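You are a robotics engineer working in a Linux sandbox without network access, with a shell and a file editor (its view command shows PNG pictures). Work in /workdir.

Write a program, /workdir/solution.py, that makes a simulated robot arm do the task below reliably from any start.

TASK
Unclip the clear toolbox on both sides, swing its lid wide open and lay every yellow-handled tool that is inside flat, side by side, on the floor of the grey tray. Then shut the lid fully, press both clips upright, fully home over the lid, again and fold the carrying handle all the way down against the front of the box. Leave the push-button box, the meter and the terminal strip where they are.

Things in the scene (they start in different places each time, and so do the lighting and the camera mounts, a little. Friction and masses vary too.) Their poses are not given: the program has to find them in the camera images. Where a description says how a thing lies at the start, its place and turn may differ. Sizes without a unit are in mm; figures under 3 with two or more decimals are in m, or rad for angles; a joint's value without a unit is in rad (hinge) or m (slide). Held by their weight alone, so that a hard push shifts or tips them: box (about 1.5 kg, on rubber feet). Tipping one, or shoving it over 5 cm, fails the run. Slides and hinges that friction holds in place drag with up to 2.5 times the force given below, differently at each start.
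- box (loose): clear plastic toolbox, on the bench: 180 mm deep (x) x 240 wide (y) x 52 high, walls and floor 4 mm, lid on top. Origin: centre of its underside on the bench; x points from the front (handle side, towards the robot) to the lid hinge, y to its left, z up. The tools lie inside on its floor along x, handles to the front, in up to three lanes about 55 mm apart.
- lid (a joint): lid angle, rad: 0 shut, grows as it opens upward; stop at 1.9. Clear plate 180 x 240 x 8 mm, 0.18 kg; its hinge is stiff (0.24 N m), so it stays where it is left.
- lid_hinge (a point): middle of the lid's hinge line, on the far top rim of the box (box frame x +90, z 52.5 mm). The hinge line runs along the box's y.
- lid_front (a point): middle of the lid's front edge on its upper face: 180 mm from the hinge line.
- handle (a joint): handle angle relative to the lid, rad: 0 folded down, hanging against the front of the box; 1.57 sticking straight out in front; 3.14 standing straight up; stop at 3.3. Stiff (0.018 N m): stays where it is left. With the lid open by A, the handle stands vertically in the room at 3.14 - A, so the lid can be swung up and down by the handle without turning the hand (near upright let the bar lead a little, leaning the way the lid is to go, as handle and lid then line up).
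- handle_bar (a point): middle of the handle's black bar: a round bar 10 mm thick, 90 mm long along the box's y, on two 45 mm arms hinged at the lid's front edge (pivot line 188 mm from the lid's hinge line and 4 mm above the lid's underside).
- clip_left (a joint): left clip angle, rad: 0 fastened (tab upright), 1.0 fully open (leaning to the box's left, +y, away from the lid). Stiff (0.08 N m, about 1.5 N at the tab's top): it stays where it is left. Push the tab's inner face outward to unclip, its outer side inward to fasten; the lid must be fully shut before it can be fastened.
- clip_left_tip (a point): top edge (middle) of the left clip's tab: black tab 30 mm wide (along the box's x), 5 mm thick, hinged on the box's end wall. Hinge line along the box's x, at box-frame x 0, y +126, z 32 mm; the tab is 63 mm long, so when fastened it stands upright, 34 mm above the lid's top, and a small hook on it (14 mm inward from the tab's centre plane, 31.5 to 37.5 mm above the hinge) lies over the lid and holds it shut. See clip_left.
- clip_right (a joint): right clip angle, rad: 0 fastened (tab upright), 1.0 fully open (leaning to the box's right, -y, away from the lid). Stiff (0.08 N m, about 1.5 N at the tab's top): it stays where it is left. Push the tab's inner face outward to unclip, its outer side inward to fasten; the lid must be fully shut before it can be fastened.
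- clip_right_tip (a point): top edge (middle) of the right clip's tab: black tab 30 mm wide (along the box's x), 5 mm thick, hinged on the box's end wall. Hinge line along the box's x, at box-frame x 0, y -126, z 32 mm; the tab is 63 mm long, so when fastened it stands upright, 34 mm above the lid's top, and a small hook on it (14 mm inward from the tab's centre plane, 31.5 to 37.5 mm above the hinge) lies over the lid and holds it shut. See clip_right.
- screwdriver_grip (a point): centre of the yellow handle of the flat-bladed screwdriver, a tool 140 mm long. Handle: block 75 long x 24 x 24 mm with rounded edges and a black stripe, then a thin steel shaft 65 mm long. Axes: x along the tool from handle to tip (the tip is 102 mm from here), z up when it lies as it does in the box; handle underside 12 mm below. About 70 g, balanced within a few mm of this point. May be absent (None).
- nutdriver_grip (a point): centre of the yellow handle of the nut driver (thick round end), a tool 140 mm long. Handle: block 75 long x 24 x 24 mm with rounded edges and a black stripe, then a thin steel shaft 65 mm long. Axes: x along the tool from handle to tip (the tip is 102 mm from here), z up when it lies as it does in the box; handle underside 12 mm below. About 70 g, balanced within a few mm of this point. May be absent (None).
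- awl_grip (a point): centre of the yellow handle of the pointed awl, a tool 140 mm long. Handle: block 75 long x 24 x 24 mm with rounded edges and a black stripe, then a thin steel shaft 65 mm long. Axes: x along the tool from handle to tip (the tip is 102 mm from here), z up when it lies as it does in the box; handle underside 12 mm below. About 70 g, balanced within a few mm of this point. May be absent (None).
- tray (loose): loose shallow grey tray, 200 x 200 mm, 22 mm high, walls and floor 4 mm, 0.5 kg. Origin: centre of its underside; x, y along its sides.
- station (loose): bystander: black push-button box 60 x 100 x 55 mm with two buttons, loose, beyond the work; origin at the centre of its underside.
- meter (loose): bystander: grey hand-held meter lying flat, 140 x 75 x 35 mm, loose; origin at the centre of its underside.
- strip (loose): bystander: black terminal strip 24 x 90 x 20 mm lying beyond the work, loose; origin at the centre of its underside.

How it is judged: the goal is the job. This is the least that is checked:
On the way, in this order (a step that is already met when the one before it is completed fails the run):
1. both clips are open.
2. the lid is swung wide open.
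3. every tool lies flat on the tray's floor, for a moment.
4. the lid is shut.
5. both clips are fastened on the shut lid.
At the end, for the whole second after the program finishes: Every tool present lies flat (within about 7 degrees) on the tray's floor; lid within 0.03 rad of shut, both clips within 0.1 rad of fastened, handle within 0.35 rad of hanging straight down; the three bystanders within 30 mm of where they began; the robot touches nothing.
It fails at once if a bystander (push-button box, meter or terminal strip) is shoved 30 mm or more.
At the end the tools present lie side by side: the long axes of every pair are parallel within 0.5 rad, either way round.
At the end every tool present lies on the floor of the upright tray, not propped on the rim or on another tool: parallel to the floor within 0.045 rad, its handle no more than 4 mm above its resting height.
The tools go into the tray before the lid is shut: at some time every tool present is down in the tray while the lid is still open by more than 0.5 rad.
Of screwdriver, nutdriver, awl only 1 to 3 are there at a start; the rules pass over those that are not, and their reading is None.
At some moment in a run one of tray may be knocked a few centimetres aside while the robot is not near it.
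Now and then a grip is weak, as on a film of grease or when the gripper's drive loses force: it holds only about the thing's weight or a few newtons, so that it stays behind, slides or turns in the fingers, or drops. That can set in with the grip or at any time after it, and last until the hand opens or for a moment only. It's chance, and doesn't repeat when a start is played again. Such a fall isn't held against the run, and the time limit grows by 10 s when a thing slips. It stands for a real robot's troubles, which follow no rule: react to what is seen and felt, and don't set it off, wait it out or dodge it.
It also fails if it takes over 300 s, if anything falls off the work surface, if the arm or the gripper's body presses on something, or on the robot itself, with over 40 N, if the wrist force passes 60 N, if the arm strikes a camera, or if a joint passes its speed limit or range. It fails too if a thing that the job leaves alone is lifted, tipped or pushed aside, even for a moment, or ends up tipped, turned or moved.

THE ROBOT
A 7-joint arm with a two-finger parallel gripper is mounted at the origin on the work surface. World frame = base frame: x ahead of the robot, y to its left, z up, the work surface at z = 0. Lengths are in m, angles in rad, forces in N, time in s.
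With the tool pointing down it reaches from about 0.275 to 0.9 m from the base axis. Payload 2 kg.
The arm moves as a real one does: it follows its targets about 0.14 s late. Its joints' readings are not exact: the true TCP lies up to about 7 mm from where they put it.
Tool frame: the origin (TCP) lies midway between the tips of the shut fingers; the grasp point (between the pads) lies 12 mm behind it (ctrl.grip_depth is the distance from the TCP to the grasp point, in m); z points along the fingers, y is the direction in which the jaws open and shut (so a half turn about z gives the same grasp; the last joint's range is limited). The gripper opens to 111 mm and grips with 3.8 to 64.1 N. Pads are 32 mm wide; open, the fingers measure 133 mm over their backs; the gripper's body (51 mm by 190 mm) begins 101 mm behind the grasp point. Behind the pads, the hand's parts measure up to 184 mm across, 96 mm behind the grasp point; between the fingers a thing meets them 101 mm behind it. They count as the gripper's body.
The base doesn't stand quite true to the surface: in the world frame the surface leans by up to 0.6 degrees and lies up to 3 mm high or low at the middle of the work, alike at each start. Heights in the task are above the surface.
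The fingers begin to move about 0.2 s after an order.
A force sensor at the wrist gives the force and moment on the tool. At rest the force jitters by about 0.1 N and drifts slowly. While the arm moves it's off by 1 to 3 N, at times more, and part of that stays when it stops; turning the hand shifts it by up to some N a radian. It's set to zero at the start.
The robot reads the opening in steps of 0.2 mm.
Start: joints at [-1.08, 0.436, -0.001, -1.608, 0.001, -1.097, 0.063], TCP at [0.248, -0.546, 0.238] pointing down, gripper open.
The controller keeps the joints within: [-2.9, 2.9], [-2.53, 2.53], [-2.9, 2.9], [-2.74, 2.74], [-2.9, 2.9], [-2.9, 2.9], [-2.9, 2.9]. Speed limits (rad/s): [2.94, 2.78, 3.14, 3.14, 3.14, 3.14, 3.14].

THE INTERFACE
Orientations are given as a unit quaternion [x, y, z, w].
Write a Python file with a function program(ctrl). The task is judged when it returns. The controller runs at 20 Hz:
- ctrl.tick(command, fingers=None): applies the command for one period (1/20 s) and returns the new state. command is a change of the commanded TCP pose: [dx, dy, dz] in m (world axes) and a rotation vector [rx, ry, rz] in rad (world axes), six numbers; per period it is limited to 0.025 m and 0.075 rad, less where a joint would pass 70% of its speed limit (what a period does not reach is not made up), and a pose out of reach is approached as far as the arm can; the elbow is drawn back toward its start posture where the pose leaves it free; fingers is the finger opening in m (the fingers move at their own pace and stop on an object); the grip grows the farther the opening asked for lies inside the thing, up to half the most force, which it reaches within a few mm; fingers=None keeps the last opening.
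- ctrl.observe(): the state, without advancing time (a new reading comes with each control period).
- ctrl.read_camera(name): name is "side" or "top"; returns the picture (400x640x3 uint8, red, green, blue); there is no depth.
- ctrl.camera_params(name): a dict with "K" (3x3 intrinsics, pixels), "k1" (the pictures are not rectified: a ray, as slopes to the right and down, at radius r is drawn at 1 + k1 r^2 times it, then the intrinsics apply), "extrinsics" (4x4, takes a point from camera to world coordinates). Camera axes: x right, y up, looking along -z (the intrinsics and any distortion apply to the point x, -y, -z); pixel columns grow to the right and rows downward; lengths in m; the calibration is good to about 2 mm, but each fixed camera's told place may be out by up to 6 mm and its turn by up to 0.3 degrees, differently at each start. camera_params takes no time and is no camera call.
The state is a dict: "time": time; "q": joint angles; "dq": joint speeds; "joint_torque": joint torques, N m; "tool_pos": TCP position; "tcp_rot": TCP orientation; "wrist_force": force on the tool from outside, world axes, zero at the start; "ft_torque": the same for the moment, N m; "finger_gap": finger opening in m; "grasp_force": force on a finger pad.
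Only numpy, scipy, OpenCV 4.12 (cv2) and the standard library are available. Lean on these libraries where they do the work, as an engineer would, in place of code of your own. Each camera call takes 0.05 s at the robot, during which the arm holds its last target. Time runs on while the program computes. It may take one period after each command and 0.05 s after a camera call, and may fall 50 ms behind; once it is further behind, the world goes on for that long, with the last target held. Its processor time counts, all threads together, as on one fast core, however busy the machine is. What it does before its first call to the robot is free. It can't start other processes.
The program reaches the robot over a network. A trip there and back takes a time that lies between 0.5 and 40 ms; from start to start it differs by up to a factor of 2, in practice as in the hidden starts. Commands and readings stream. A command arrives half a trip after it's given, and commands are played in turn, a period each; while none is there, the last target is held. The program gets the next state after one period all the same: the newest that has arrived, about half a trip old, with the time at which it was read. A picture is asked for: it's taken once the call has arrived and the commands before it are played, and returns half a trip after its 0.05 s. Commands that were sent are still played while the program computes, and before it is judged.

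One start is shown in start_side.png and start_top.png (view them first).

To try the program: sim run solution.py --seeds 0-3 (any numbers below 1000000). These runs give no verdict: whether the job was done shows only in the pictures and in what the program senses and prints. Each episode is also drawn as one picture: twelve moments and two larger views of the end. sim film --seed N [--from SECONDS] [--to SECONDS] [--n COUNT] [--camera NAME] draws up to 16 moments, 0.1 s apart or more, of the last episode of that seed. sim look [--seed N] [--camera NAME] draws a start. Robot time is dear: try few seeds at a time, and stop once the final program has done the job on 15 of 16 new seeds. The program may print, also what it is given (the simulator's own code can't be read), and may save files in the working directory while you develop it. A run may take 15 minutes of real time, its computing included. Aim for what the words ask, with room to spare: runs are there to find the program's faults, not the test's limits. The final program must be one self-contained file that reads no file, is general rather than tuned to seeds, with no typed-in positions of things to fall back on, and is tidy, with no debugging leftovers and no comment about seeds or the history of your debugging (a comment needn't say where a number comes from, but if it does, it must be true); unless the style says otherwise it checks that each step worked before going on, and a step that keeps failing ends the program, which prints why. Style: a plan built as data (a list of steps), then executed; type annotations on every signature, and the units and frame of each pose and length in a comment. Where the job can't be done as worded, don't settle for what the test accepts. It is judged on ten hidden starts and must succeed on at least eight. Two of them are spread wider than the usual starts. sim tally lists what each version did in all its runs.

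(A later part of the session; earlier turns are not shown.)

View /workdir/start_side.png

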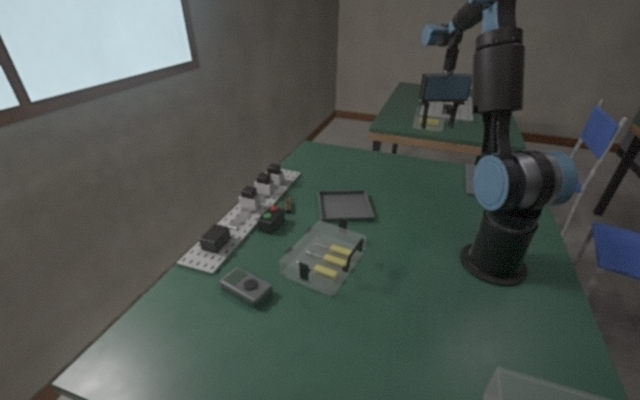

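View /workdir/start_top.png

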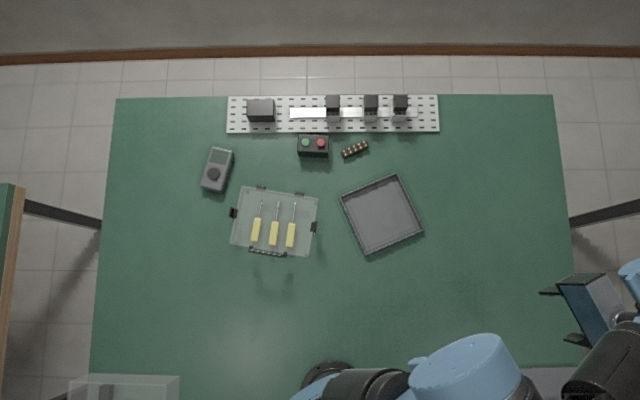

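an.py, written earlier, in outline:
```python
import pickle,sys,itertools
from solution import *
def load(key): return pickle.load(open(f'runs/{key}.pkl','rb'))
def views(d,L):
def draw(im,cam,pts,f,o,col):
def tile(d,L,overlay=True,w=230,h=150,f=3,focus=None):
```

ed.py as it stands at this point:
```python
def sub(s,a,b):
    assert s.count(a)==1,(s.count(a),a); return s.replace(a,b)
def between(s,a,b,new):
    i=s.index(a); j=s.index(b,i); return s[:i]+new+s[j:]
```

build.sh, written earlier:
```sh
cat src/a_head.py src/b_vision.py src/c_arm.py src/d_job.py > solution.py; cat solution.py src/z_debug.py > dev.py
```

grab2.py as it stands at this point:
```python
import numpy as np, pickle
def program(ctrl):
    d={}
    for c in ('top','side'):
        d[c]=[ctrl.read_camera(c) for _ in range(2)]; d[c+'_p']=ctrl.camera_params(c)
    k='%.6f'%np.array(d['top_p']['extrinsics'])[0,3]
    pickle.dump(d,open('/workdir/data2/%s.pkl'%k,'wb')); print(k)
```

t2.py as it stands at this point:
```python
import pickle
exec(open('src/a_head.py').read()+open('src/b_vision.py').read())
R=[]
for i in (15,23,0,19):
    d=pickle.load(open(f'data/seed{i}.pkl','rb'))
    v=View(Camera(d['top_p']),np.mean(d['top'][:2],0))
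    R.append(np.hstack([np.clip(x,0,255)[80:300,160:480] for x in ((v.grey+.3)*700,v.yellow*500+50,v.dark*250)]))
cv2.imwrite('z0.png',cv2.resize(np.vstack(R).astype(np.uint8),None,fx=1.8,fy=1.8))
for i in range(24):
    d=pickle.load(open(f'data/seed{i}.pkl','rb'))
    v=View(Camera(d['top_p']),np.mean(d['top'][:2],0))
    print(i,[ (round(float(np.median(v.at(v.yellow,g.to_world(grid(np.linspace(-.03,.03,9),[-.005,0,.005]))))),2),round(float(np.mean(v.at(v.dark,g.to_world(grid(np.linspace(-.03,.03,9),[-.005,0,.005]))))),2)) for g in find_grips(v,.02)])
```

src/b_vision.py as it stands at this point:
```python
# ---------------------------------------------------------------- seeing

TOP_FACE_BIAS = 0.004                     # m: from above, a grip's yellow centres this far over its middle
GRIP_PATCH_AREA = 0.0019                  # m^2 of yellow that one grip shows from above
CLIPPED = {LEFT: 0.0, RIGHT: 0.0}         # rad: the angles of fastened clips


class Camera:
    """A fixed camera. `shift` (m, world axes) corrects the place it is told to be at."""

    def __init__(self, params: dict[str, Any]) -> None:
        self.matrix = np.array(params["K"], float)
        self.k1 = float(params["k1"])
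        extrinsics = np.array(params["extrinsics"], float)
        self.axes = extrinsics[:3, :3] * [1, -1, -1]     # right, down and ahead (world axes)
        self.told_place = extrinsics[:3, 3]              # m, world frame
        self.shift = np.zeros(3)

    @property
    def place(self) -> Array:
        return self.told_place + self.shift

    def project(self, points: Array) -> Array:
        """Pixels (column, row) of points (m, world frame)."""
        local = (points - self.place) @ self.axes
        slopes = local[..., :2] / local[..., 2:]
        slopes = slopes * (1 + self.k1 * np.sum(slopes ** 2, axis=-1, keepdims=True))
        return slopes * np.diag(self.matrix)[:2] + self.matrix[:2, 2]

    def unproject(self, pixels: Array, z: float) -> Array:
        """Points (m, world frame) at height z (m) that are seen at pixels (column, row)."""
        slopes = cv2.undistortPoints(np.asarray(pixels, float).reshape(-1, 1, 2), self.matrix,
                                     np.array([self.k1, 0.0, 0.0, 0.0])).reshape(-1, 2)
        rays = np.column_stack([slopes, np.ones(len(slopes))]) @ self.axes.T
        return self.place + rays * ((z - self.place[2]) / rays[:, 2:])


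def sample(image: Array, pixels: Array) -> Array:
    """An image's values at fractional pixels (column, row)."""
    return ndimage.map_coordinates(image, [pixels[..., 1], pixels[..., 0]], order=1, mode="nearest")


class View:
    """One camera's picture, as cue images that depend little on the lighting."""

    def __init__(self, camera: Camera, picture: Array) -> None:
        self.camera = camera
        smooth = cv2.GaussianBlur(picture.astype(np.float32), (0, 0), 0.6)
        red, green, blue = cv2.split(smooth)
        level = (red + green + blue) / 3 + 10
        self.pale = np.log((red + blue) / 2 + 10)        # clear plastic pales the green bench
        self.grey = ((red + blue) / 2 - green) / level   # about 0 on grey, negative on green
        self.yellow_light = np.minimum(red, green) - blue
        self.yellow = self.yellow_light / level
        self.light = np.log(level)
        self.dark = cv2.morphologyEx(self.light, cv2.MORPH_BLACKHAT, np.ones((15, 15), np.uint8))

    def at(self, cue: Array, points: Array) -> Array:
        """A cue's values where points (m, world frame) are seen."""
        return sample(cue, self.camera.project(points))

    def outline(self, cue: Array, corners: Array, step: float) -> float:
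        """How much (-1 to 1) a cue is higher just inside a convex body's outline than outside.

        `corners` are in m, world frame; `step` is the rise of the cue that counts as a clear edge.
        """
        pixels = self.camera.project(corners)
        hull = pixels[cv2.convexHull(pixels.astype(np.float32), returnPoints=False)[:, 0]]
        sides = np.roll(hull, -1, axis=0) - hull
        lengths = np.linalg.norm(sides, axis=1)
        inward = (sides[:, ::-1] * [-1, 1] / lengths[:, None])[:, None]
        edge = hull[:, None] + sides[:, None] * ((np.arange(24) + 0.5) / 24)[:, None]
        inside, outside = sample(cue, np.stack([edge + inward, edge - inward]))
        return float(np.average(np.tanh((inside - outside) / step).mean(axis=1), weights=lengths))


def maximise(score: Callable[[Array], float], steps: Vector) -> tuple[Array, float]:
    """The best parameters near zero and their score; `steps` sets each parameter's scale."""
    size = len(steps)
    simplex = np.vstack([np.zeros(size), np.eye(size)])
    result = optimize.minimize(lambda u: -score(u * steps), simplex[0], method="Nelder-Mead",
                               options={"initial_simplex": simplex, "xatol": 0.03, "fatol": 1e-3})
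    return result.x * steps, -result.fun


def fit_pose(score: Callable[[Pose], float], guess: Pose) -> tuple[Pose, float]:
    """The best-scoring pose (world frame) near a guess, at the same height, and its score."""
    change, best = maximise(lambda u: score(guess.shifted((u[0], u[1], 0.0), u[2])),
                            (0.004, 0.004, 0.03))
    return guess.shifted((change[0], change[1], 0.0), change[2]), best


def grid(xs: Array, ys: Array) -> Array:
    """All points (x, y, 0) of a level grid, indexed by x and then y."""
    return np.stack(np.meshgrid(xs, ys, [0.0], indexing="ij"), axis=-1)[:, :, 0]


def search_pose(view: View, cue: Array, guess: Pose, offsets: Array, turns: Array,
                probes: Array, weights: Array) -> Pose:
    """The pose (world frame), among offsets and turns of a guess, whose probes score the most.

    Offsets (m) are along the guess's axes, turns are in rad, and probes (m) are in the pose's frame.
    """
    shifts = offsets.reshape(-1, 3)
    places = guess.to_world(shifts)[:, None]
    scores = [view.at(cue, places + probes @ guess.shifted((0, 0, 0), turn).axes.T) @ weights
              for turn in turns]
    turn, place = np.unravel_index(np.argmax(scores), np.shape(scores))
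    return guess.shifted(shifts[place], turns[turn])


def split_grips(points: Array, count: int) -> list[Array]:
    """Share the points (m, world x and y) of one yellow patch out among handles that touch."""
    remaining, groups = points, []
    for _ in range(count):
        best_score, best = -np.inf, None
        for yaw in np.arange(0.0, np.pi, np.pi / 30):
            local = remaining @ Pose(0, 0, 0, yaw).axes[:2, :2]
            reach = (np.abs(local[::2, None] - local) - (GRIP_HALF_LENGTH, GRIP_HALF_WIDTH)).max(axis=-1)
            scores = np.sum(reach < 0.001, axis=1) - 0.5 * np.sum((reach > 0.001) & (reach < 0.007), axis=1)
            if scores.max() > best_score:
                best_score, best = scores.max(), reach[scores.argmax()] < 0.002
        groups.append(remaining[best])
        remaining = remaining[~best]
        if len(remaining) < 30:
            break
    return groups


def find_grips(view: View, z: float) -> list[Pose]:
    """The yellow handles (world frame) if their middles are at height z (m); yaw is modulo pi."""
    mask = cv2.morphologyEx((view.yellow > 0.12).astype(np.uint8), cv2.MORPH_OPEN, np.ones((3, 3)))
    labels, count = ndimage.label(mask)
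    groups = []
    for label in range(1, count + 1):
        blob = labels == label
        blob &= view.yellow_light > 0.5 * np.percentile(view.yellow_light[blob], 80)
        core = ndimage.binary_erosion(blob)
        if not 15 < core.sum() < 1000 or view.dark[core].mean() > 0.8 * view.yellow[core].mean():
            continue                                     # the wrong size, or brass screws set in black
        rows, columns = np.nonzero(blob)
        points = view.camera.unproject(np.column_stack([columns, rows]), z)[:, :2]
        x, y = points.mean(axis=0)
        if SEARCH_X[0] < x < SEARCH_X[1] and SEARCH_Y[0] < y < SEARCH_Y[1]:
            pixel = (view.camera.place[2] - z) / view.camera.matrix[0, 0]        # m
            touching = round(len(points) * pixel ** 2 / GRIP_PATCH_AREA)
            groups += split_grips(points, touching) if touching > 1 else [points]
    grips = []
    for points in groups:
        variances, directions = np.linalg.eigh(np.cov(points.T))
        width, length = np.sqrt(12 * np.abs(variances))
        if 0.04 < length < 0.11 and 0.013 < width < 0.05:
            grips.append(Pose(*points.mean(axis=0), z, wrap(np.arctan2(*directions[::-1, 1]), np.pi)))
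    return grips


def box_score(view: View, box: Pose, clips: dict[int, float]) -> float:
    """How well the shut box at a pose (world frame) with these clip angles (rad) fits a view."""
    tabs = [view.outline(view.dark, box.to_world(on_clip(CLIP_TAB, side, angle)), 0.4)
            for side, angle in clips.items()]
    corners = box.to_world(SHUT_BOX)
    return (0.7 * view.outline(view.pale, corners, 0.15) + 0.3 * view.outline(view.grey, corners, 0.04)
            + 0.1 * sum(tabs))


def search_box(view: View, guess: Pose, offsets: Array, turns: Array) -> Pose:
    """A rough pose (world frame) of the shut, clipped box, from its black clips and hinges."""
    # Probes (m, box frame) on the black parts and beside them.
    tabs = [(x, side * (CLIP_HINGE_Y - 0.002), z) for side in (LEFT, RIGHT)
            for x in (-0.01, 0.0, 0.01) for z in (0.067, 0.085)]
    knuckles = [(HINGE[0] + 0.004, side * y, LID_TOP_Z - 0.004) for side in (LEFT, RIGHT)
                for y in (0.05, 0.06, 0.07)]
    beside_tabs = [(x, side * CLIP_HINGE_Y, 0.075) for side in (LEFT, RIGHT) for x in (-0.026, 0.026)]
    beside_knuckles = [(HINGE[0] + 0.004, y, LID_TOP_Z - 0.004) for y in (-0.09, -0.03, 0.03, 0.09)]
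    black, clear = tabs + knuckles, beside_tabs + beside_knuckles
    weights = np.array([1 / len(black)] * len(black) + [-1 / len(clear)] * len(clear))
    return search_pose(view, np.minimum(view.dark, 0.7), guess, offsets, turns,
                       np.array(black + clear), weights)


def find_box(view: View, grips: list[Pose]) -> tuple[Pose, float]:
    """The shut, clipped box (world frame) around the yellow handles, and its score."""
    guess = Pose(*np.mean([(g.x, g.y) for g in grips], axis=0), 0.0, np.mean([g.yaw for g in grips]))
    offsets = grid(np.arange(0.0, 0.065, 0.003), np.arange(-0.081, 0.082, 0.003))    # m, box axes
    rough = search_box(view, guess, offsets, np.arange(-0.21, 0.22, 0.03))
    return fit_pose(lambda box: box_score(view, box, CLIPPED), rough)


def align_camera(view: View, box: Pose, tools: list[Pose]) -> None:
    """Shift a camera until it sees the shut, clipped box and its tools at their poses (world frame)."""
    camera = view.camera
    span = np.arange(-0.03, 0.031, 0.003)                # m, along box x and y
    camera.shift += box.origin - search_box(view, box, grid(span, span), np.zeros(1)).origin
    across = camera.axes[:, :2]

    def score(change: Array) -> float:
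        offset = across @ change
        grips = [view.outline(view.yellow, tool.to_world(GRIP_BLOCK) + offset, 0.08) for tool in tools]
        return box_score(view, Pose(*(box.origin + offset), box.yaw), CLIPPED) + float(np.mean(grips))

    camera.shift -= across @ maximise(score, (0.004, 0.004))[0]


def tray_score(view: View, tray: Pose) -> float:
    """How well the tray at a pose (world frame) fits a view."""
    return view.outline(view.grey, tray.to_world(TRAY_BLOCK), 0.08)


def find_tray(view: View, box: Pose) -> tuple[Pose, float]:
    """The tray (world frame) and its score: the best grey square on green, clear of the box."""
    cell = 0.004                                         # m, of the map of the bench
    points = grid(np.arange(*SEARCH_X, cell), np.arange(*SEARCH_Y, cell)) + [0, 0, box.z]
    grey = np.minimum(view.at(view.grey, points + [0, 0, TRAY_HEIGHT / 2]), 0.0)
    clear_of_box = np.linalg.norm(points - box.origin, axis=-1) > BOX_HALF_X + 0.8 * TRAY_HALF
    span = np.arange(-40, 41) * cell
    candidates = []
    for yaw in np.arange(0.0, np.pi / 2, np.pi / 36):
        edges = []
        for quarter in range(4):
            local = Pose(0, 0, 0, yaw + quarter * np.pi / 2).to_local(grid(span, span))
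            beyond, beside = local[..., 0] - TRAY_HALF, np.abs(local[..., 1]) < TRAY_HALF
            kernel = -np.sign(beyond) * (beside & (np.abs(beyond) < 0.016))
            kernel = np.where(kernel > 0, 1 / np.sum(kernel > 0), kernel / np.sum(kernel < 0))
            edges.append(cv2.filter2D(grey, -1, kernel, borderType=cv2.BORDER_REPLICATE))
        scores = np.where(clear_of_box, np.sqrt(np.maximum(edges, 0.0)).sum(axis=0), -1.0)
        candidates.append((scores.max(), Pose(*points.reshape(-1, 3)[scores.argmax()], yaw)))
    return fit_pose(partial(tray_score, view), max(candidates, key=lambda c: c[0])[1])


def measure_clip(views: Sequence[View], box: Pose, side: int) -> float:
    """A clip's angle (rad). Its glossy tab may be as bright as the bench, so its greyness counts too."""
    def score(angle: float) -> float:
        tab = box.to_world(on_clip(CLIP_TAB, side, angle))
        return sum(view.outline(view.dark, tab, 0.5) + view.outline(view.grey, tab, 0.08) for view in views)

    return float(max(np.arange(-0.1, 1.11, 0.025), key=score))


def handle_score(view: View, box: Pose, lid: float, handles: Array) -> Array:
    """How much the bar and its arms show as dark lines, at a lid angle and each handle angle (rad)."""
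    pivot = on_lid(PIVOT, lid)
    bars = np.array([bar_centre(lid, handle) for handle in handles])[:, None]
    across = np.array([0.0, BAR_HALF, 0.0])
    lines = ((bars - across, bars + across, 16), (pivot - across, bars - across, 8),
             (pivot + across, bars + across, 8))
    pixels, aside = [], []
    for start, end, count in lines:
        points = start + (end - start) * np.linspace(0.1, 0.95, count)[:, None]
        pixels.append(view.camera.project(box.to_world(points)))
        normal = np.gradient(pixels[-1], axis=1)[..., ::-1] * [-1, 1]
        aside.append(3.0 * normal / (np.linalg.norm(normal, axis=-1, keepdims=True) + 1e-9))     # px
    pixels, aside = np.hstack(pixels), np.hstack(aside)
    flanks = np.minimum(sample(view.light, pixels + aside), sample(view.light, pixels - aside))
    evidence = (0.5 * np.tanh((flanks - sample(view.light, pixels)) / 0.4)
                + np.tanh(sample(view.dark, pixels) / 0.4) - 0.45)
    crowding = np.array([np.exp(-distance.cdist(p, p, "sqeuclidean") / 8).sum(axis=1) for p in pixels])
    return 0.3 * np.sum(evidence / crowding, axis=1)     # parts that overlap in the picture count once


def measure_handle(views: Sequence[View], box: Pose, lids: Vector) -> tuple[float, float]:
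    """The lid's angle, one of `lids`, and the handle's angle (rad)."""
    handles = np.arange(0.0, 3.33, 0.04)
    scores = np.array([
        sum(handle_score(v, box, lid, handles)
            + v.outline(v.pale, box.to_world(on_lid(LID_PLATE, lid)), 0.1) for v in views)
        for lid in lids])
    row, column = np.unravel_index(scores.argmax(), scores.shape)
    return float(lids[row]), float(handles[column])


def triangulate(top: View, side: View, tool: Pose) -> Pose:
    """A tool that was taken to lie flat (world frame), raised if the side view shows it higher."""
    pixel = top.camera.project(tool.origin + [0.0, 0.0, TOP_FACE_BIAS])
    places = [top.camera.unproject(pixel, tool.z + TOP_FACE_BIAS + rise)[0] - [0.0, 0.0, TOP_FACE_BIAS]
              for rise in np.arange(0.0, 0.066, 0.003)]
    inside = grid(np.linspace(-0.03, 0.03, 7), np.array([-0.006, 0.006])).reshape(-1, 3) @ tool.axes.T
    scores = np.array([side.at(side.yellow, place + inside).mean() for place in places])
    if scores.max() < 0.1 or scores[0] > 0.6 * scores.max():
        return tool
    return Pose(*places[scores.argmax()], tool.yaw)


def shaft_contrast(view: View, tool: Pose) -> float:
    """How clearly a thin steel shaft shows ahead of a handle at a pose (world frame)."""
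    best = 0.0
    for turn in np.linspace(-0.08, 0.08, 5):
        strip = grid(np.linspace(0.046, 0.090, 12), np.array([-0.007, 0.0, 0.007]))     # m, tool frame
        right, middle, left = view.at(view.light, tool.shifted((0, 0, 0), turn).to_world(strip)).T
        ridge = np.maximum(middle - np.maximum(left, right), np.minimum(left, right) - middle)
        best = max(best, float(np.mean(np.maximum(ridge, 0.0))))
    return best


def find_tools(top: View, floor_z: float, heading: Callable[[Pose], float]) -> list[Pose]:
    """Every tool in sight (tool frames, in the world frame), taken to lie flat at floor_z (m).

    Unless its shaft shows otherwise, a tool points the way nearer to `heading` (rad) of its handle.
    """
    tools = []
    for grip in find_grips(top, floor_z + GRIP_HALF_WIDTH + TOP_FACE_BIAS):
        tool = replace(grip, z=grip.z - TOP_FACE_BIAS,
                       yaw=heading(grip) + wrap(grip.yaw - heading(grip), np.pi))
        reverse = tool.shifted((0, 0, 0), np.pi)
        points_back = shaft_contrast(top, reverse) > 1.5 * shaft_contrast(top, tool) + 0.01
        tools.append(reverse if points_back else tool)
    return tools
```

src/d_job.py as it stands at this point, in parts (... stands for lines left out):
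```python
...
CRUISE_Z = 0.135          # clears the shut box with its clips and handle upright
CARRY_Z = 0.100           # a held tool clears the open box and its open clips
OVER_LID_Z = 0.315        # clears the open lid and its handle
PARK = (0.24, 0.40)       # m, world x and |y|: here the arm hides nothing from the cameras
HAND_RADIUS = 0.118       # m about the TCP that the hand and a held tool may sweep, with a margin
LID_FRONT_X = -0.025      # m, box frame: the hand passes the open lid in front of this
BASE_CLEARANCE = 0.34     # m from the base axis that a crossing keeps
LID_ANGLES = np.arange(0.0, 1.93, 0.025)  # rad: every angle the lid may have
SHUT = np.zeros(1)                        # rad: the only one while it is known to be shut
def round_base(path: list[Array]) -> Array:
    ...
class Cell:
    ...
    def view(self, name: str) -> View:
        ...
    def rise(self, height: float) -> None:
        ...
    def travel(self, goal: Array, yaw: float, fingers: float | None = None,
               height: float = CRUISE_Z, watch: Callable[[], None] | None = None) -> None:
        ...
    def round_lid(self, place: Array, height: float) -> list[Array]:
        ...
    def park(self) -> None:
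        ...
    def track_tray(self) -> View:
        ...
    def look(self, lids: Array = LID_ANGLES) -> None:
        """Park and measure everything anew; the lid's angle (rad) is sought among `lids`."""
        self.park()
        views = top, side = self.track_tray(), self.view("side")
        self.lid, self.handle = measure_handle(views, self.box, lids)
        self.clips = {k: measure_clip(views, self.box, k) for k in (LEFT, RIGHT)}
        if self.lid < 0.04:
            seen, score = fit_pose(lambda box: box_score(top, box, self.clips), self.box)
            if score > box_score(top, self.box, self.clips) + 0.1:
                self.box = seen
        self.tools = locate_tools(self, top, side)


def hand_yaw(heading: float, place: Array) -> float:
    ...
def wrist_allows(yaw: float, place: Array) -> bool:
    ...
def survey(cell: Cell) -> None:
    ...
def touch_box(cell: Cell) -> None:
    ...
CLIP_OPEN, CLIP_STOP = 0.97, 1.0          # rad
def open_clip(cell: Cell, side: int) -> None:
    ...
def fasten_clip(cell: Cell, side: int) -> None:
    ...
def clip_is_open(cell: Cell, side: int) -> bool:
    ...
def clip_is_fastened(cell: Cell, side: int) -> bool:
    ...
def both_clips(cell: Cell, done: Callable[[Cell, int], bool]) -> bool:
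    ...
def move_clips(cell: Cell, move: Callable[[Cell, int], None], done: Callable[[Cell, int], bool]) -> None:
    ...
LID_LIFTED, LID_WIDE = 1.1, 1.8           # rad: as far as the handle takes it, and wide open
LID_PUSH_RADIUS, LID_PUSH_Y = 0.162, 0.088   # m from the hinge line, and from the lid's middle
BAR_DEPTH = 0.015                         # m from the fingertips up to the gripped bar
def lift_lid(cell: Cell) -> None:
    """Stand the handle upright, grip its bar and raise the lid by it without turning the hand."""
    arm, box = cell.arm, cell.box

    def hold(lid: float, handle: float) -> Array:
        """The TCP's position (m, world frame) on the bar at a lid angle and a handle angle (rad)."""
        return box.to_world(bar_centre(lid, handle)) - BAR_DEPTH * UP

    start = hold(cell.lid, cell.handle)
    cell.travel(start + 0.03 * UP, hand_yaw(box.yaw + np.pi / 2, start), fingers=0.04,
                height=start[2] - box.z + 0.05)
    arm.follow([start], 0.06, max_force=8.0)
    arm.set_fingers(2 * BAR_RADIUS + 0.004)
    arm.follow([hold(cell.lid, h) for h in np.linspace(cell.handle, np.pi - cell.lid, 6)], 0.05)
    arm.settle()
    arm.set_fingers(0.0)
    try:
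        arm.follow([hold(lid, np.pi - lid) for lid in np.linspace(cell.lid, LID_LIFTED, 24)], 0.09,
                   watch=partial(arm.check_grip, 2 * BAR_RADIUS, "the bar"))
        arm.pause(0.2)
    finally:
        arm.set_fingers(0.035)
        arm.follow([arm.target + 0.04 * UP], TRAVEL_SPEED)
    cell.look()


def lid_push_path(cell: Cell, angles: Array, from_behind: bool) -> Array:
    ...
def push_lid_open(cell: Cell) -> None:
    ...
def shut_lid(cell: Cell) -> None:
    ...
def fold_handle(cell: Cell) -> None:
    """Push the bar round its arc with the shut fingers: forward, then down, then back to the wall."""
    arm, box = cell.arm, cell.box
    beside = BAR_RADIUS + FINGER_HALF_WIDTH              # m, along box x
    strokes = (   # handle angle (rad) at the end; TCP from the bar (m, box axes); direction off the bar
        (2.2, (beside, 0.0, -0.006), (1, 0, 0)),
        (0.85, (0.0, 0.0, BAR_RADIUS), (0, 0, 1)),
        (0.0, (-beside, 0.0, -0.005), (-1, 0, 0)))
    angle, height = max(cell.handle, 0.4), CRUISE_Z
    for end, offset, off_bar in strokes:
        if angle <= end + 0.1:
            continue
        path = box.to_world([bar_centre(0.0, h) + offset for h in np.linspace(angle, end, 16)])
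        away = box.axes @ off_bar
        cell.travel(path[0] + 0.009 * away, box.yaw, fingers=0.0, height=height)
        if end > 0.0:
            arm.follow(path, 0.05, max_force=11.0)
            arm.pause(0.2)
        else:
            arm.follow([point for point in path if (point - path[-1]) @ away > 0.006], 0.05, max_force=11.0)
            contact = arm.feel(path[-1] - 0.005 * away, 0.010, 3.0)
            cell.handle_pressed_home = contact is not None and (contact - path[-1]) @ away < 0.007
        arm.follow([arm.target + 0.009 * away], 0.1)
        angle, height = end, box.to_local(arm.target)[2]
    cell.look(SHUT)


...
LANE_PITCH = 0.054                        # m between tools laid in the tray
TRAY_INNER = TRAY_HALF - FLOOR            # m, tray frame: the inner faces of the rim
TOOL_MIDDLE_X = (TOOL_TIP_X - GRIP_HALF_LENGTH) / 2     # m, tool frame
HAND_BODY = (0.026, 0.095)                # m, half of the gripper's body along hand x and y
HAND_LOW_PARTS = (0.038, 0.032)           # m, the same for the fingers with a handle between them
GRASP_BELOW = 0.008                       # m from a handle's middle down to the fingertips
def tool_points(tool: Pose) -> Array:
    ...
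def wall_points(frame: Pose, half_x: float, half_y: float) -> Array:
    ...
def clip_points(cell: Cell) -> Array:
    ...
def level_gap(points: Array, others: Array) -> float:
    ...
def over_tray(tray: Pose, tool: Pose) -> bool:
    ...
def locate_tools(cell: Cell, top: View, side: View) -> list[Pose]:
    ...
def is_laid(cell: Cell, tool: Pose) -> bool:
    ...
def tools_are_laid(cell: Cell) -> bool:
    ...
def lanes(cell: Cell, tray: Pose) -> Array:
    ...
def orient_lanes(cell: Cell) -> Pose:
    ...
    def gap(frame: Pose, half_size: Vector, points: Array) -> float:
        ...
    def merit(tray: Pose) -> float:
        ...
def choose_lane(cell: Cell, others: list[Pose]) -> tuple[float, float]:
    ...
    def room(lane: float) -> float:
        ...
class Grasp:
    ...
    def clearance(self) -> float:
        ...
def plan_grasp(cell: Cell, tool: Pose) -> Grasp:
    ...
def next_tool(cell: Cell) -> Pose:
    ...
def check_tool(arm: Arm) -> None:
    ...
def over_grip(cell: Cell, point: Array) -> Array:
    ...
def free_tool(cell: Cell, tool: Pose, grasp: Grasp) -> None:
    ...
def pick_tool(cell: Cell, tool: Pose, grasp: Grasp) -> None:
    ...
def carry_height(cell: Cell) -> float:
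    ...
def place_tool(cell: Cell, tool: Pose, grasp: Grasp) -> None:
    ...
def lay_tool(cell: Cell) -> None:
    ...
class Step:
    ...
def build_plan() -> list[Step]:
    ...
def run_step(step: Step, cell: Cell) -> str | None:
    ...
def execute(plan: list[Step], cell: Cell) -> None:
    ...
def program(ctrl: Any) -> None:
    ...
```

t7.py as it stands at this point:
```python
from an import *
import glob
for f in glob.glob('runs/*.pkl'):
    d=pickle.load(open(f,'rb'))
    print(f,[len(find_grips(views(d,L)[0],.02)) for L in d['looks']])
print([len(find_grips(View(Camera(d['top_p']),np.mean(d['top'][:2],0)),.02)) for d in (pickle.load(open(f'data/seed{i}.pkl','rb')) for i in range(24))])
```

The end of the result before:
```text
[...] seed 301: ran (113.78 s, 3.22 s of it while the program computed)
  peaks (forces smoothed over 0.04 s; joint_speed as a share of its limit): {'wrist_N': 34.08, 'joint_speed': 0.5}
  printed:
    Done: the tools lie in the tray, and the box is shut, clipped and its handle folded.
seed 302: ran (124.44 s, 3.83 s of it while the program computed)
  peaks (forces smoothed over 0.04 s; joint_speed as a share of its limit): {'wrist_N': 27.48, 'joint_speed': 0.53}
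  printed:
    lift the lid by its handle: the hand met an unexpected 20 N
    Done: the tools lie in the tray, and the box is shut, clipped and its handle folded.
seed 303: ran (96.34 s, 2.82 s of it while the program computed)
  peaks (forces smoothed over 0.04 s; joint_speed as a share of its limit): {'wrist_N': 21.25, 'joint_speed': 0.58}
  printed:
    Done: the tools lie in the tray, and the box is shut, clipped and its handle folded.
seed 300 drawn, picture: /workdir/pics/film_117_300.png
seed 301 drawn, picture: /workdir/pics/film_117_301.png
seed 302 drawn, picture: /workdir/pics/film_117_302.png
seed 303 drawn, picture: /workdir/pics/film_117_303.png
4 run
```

```bash
cd /workdir; sim film --seed 302 --from 30 --to 37.5 --n 16 --camera side; sed 's/^def program(ctrl):$/def program(ctrl):\n    bp=build_plan; globals()["build_plan"]=lambda: bp()[:4]/' dev.py > dev4.py
```

View /workdir/pics/part_2_302.png

```text
picture: /workdir/pics/part_2_302.png
```

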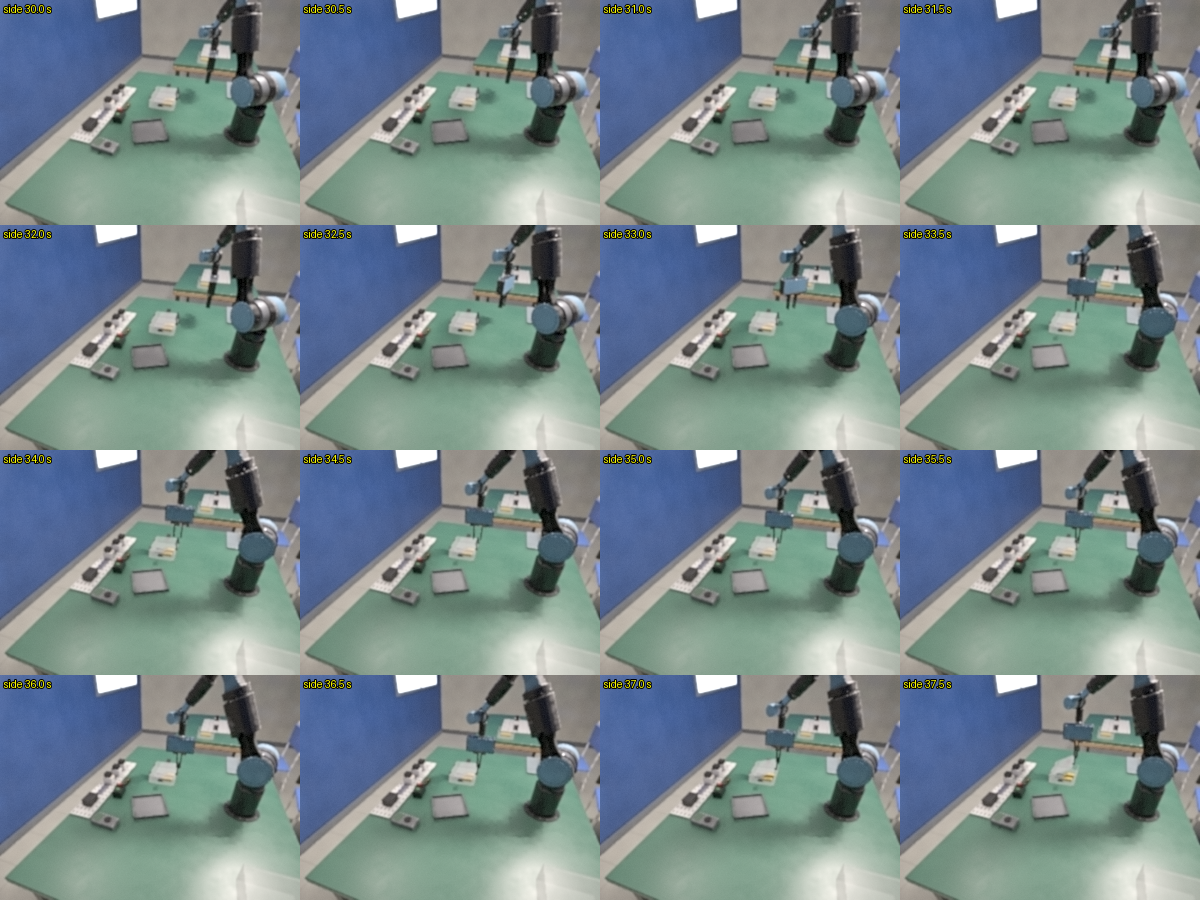

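```bash
cd /workdir; sim run dev4.py --seeds 302 | tee out.txt; K=$(grep key out.txt | awk '{print $2}'); python3 - $K <<'E'
from an import *
import sys
d=load(sys.argv[1]);box=Pose(*d['looks'][1]['box']);forces(d)
for l in d['log']:
    t=l[2]['time']
    if l[0]=='lift_lid' and int(round(t*20))%4==0: print('%.2f'%t,(box.to_local(l[2]['tool_pos'])*1e3).round(),round(l[2]['finger_gap']*1e3,1),round(l[2]['grasp_force'],1),l[2]['wrist_force']@box.axes)
cv2.imwrite('z0.png',np.vstack([tile(d,L,w=150,h=110,f=4,focus=1) for L in d['looks'][2:5]]))
E
```

View /workdir/z0.png

```text
seed 302: ran (43.5 s, 1.46 s of it while the program computed)
  peaks (forces smoothed over 0.04 s; joint_speed as a share of its limit): {'wrist_N': 20.24, 'joint_speed': 0.53}
  printed:
    key 0.346403
      0.0 box (534 -237 0 0.06) tray (531 142 0 0.46) lid 0.00 h 3.00 clips 0.07 0.02 
      16.7 box (530 -238 5 0.06) tray (526 141 5 0.46) lid 0.00 h 3.00 clips 0.07 0.02 
      shift [-4.188 -1.469  4.956]
      25.8 box (530 -238 5 0.06) tray (526 141 5 0.46) lid 0.00 h 0.00 clips 1.02 1.10 B(-31 58 16 -0.03) B(-39 -0 16 -0.05)
    lift the lid by its handle: the hand met an unexpected 20 N
      31.0 box (530 -238 5 0.06) tray (526 141 5 0.46) lid 0.05 h 3.32 clips 1.02 1.10 B(-27 59 16 -0.04) B(-38 2 16 -0.04)
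      41.5 box (530 -238 5 0.06) tray (526 141 5 0.46) lid 1.07 h 2.24 clips 1.02 1.10 B(-29 59 16 -0.03) B(-36 1 16 -0.04)
    Done: the tools lie in the tray, and the box is shut, clipped and its handle folded.
      feels: 
seed 302 drawn, picture: /workdir/pics/film_118_302.png
1 run
touch_box      0.5-16.7 [-4.29 -2.6  -2.42] [ 2.18  5.14 18.44] dq [0.68 0.49 0.27 0.64 0.21 0.65 0.54] q7 0.4
open_clip      16.8-24.1 [-1.47 -4.2  -2.31] [2.46 3.01 2.28] dq [0.75 0.53 0.16 0.64 0.11 0.69 0.67] q7 0.6
look           24.2-25.8 [-1.5  -0.98 -1.4 ] [1.73 1.63 2.25] dq [0.43 0.42 0.17 0.75 0.1  0.39 0.57] q7 1.0
lift_lid       26.2-27.8 [-18.33  -8.27  -2.96] [ 1.29  3.12 12.53] dq [0.57 0.24 0.21 0.15 0.27 0.15 1.34] q7 1.0
look           27.9-31.0 [-3.28 -2.09 -2.36] [1.89 1.18 1.63] dq [0.57 0.42 0.31 0.17 0.28 0.52 1.39] q7 1.0
lift_lid       31.8-39.8 [-3.3  -2.42 -4.04] [3.22 2.22 1.84] dq [0.58 0.14 0.2  0.23 0.13 0.32 1.44] q7 1.1
look           39.8-41.5 [-2.11 -1.4  -1.35] [1.12 2.25 1.2 ] dq [0.45 0.27 0.08 0.35 0.03 0.21 1.66] q7 1.1
26.40 [-295. -144.  134.] 0.4 0.0 [-1.2   1.22  0.27]
26.60 [-272. -127.  124.] 36.2 0.0 [-0.05  0.86 -0.86]
26.80 [-241. -105.  111.] 40.0 0.0 [-0.94  0.42  0.44]
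27.00 [-212.  -82.   97.] 40.0 0.0 [-0.96  0.52 -0.21]
27.20 [-182.  -61.   84.] 40.0 0.0 [-0.75  1.1   0.18]
27.40 [-153.  -39.   71.] 40.0 0.0 [-0.66 -1.19  0.07]
27.60 [-125.  -18.   58.] 40.0 8.6 [-16.27  -7.63   9.62]
27.80 [-122.  -11.   53.] 40.0 1.3 [-2.39  1.02 -2.9 ]
31.82 [-298. -145.  135.] 40.0 0.0 [-0.49  1.45 -0.12]
32.02 [-299. -145.  138.] 40.0 0.0 [-0.64  1.71 -0.45]
32.22 [-295. -144.  145.] 40.0 0.0 [-1.16  0.73 -0.23]
32.42 [-271. -127.  146.] 40.0 0.0 [-1.11  1.17 -0.31]
32.62 [-238. -105.  146.] 40.0 0.0 [-1.08  0.26 -0.76]
32.82 [-207.  -83.  146.] 40.0 0.0 [-0.16  0.51  0.06]
33.02 [-176.  -62.  146.] 40.0 0.0 [-0.95  0.81  0.13]
33.22 [-145.  -40.  146.] 40.0 0.0 [-0.34  0.59  0.37]
33.42 [-113.  -18.  146.] 40.0 0.0 [-0.24 -0.43 -0.34]
33.62 [-90.  -1. 145.] 40.0 0.0 [0.85 0.03 0.11]
33.82 [-87.   0. 145.] 40.0 0.0 [-0.29 -0.62  0.35]
34.02 [-87.  -1. 135.] 40.0 0.0 [-0.75 -0.23 -0.26]
34.22 [-89.  -0. 124.] 40.0 0.0 [-0.26 -0.58 -0.65]
34.42 [-87.  -0. 122.] 40.0 0.0 [-0.56 -0.61  0.23]
34.62 [-87.  -0. 111.] 40.0 0.0 [-0.71 -0.01 -0.04]
34.82 [-88.   0.  99.] 40.0 0.0 [-0.47 -0.48 -0.08]
35.02 [-88.  -0.  94.] 40.0 0.0 [-0.21 -0.75 -0.4 ]
35.22 [-88.   0.  94.] 15.3 0.0 [-0.26 -0.41 -0.09]
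35.42 [-88.  -0.  95.] 14.0 0.0 [-0.19 -0.51 -0.04]
35.62 [-90.   0.  95.] 14.0 0.5 [ 0.03 -0.05 -0.28]
35.82 [-96.  -0.  96.] 14.0 0.5 [ 0.83 -0.04  0.04]
36.02 [-97.  -0.  96.] 14.0 0.4 [ 0.78 -0.44  0.31]
36.22 [-98.  -0.  96.] 9.3 32.0 [ 1.   -0.5   0.23]
36.42 [-98.  -0.  96.] 9.3 32.0 [ 1.27 -1.28 -3.73]
36.62 [-98.  -0. 103.] 9.3 32.0 [ 2.53 -1.98 -4.3 ]
36.82 [-95.  -0. 121.] 9.3 32.0 [ 1.68 -0.26 -4.21]
37.02 [-90.  -0. 139.] 9.3 32.0 [ 0.2  -0.69 -3.63]
37.22 [-84.   0. 155.] 9.3 32.0 [-1.03 -0.69 -3.69]
37.42 [-76.   0. 171.] 9.3 32.0 [-1.69 -0.97 -3.11]
37.62 [-67.   0. 187.] 9.3 32.0 [-2.63 -0.14 -2.61]
37.82 [-56.   0. 201.] 9.3 32.0 [-3.65  0.4  -1.81]
38.02 [-44.   0. 215.] 9.3 32.1 [-2.7   0.18 -2.17]
38.22 [-30.  -0. 228.] 9.3 32.1 [-2.51  0.24 -0.97]
38.42 [-16.  -0. 238.] 9.3 32.1 [-2.93  0.58 -0.73]
38.62 [ -1.  -0. 247.] 9.3 32.1 [-2.83  0.87 -1.41]
38.82 [  8.  -0. 251.] 9.3 32.0 [-3.16 -1.66  0.11]
39.02 [  8.  -0. 251.] 9.3 32.0 [-2.23 -1.66  1.55]
39.22 [  9.   1. 251.] 31.5 0.0 [-0.22 -0.85 -0.18]
39.42 [  9.  -0. 252.] 34.9 0.0 [-0.19 -0.56  0.19]
39.62 [  7.   1. 256.] 35.1 0.0 [-0.71 -0.67 -1.33]
```

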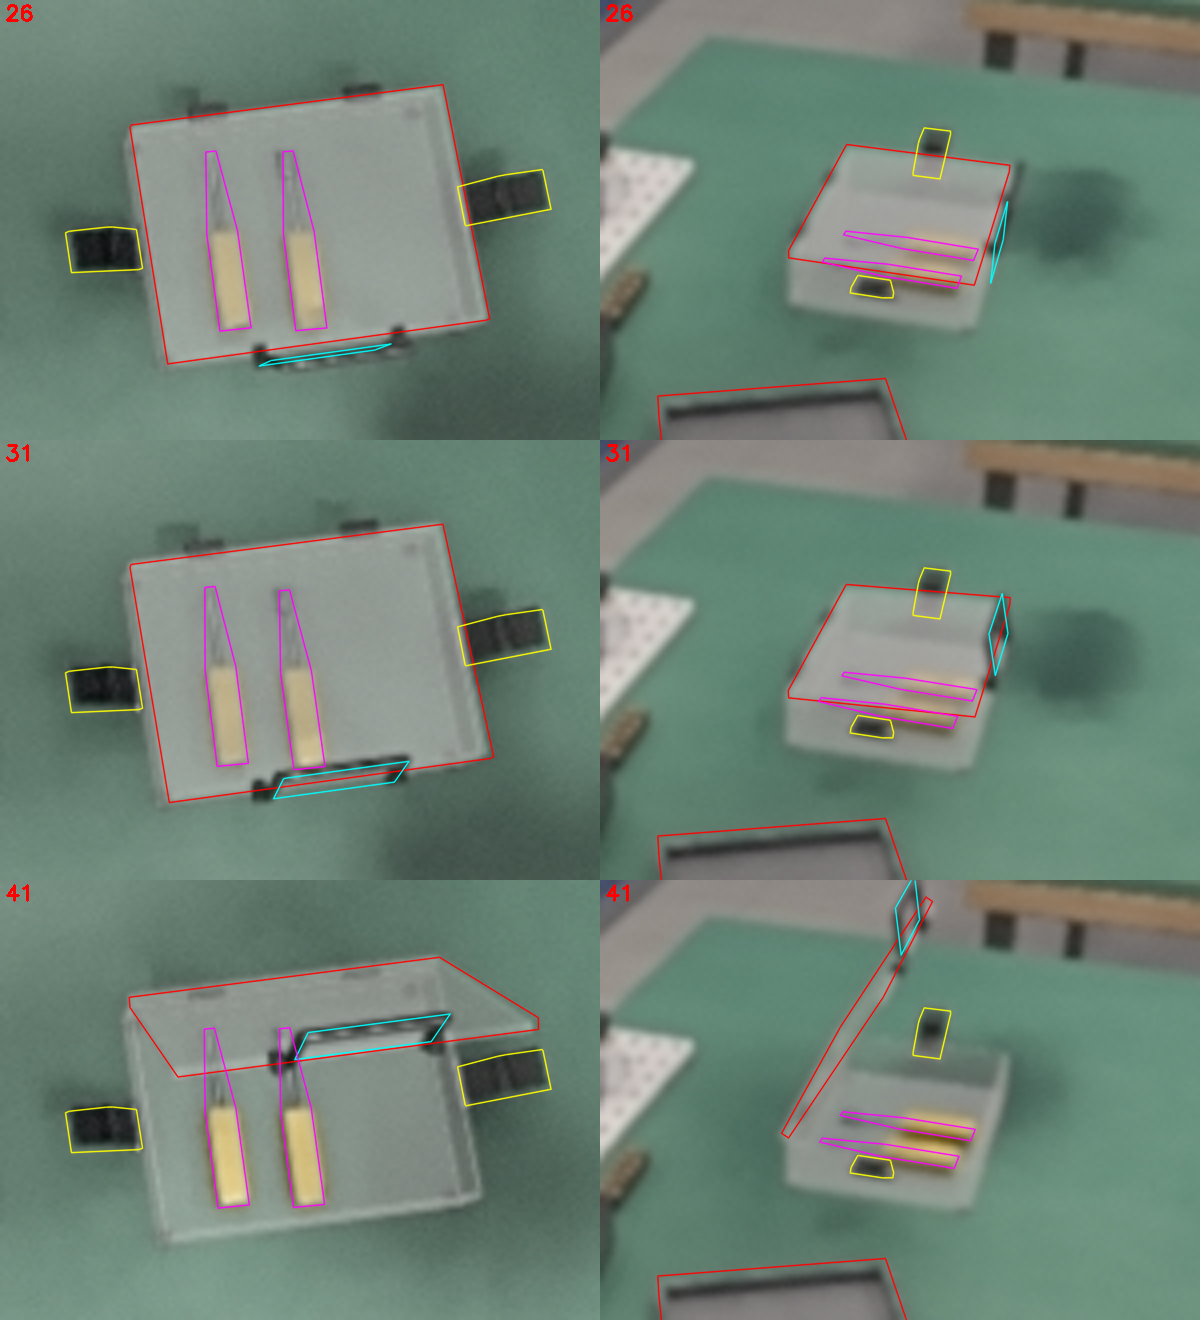

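```bash
cd /workdir; python3 - <<'E'
from ed import *
s=open('src/b_vision.py').read()
s=sub(s,'''    """The lid's angle, one of `lids`, and the handle's angle (rad)."""
    handles = np.arange(0.0, 3.33, 0.04)
''','''    """The lid's angle, one of `lids`, and the angle of the raised handle (rad).

    A hanging handle lines up with an upright one in both cameras, so that is told by touch instead.
    """
    handles = np.arange(0.8, 3.33, 0.04)
''')
open('src/b_vision.py','w').write(s)
s=open('src/d_job.py').read()
s=sub(s,"height=start[2] - box.z + 0.05)","height=max(CRUISE_Z, start[2] - box.z + 0.05))")
s=sub(s,"angle, height = max(cell.handle, 0.4), CRUISE_Z","angle, height = cell.handle, CRUISE_Z")
s=sub(s,"        if self.lid < 0.04:\n","        if self.lid < 0.06:                              # the outline of the shut box shows if it has slid\n")
s=sub(s,"                self.box = seen\n","                self.box = seen\n                self.lid, self.handle = measure_handle(views, self.box, lids)\n")
open('src/d_job.py','w').write(s)
E
sh build.sh; cat > t13.py <<'E'
from an import *
import glob
H=np.arange(.8,3.33,.04)
def m(V,box):
    S=sum(handle_score(v,box,0,H) for v in V);i=S.argmax();return H[i],S[i],S[np.abs(H-H[i])>.45].max()
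R=[]
for f in glob.glob('data*/*.pkl'):
    d=pickle.load(open(f,'rb'));V=[View(Camera(d[c+'_p']),np.mean(d[c][:2],0)) for c in('top','side')]
    g=find_grips(V[0],.02);box,s=find_box(V[0],g);align_camera(V[1],box,[replace(q,z=.016) for q in g]);R.append(m(V,box))
R=np.array(R);print(len(R),R.min(0),R.max(0),np.sort(R[:,1]-R[:,2])[:5])
for f in sorted(glob.glob('runs/*.pkl')):
    d=pickle.load(open(f,'rb'))
    print(f,[tuple(np.round(m(views(d,L),Pose(*L['box'])),2).tolist()) for L in d['looks'][2:] if L['lid']<.04])
E
python3 t13.py
```

```text
84 [ 2.64  1.11 -2.01] [ 3.12  3.78 -0.48] [2.18 2.28 2.68 2.71 2.72]
runs/0.325291.pkl [(2.72, 2.28, -1.33)]
runs/0.328302.pkl [(2.64, 1.38, -0.98), (2.0, 2.77, 0.95), (2.0, 2.74, 0.95), (2.84, 1.41, -1.45)]
runs/0.328611.pkl [(3.08, 2.54, -1.42), (2.04, 3.7, 0.77), (2.04, 3.81, 0.91), (3.12, 1.26, -1.47), (3.12, 1.28, -1.45), (3.12, 1.26, -1.45)]
runs/0.329218.pkl [(2.8, 4.3, -0.97), (1.96, 5.11, 2.12), (1.96, 5.08, 1.98), (2.88, 0.87, -1.27)]
runs/0.332947.pkl [(2.68, 2.61, -1.15)]
runs/0.336068.pkl [(2.76, 2.87, -1.43), (2.04, 4.18, 0.65), (2.04, 4.16, 0.63), (2.8, 0.79, -1.47)]
runs/0.337936.pkl [(2.68, 2.23, -0.97), (1.84, 2.11, 0.7), (1.84, 1.98, 0.61), (2.84, 0.5, -1.04)]
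runs/0.338551.pkl [(2.8, 2.25, -1.41), (1.92, 3.95, 2.17), (1.92, 3.96, 2.16), (2.84, 0.61, -1.04)]
runs/0.340078.pkl [(2.8, 2.98, -1.27)]
runs/0.343416.pkl [(2.84, 2.85, -0.97), (2.0, 3.79, 1.33), (2.0, 3.8, 1.37), (2.64, 0.66, -1.05)]
runs/0.346403.pkl [(3.0, 0.72, -1.21)]
runs/0.347766.pkl [(3.08, 2.12, -1.55), (2.04, 3.15, 1.76), (2.08, 3.62, 2.17), (3.0, 1.39, -1.32)]
runs/0.348148.pkl [(2.68, 2.88, -0.81)]
runs/0.349128.pkl [(2.8, 2.98, -0.52), (2.04, 3.54, 1.43), (2.08, 3.51, 1.58), (3.24, 1.39, -1.47)]
runs/0.349289.pkl [(2.96, 2.26, -1.02)]
runs/0.355704.pkl [(2.92, 2.54, -1.03), (2.04, 4.06, 1.68), (2.04, 4.31, 1.88), (2.96, 0.3, -1.19)]
runs/0.359747.pkl [(2.96, 2.38, -1.45), (1.96, 2.91, 1.07), (1.96, 2.84, 1.0), (2.76, 1.13, -1.17)]
runs/0.360201.pkl [(2.96, 3.25, -1.63), (2.04, 4.22, 1.46), (2.04, 4.23, 1.43), (3.04, 0.46, -1.42)]
runs/0.360375.pkl [(2.76, 2.76, -1.26), (1.96, 3.58, 1.1), (1.96, 3.68, 1.11), (2.92, 1.27, -1.27)]
runs/0.360533.pkl [(2.92, 2.86, -1.6)]
runs/0.361029.pkl [(3.08, 1.08, -1.31)]
```

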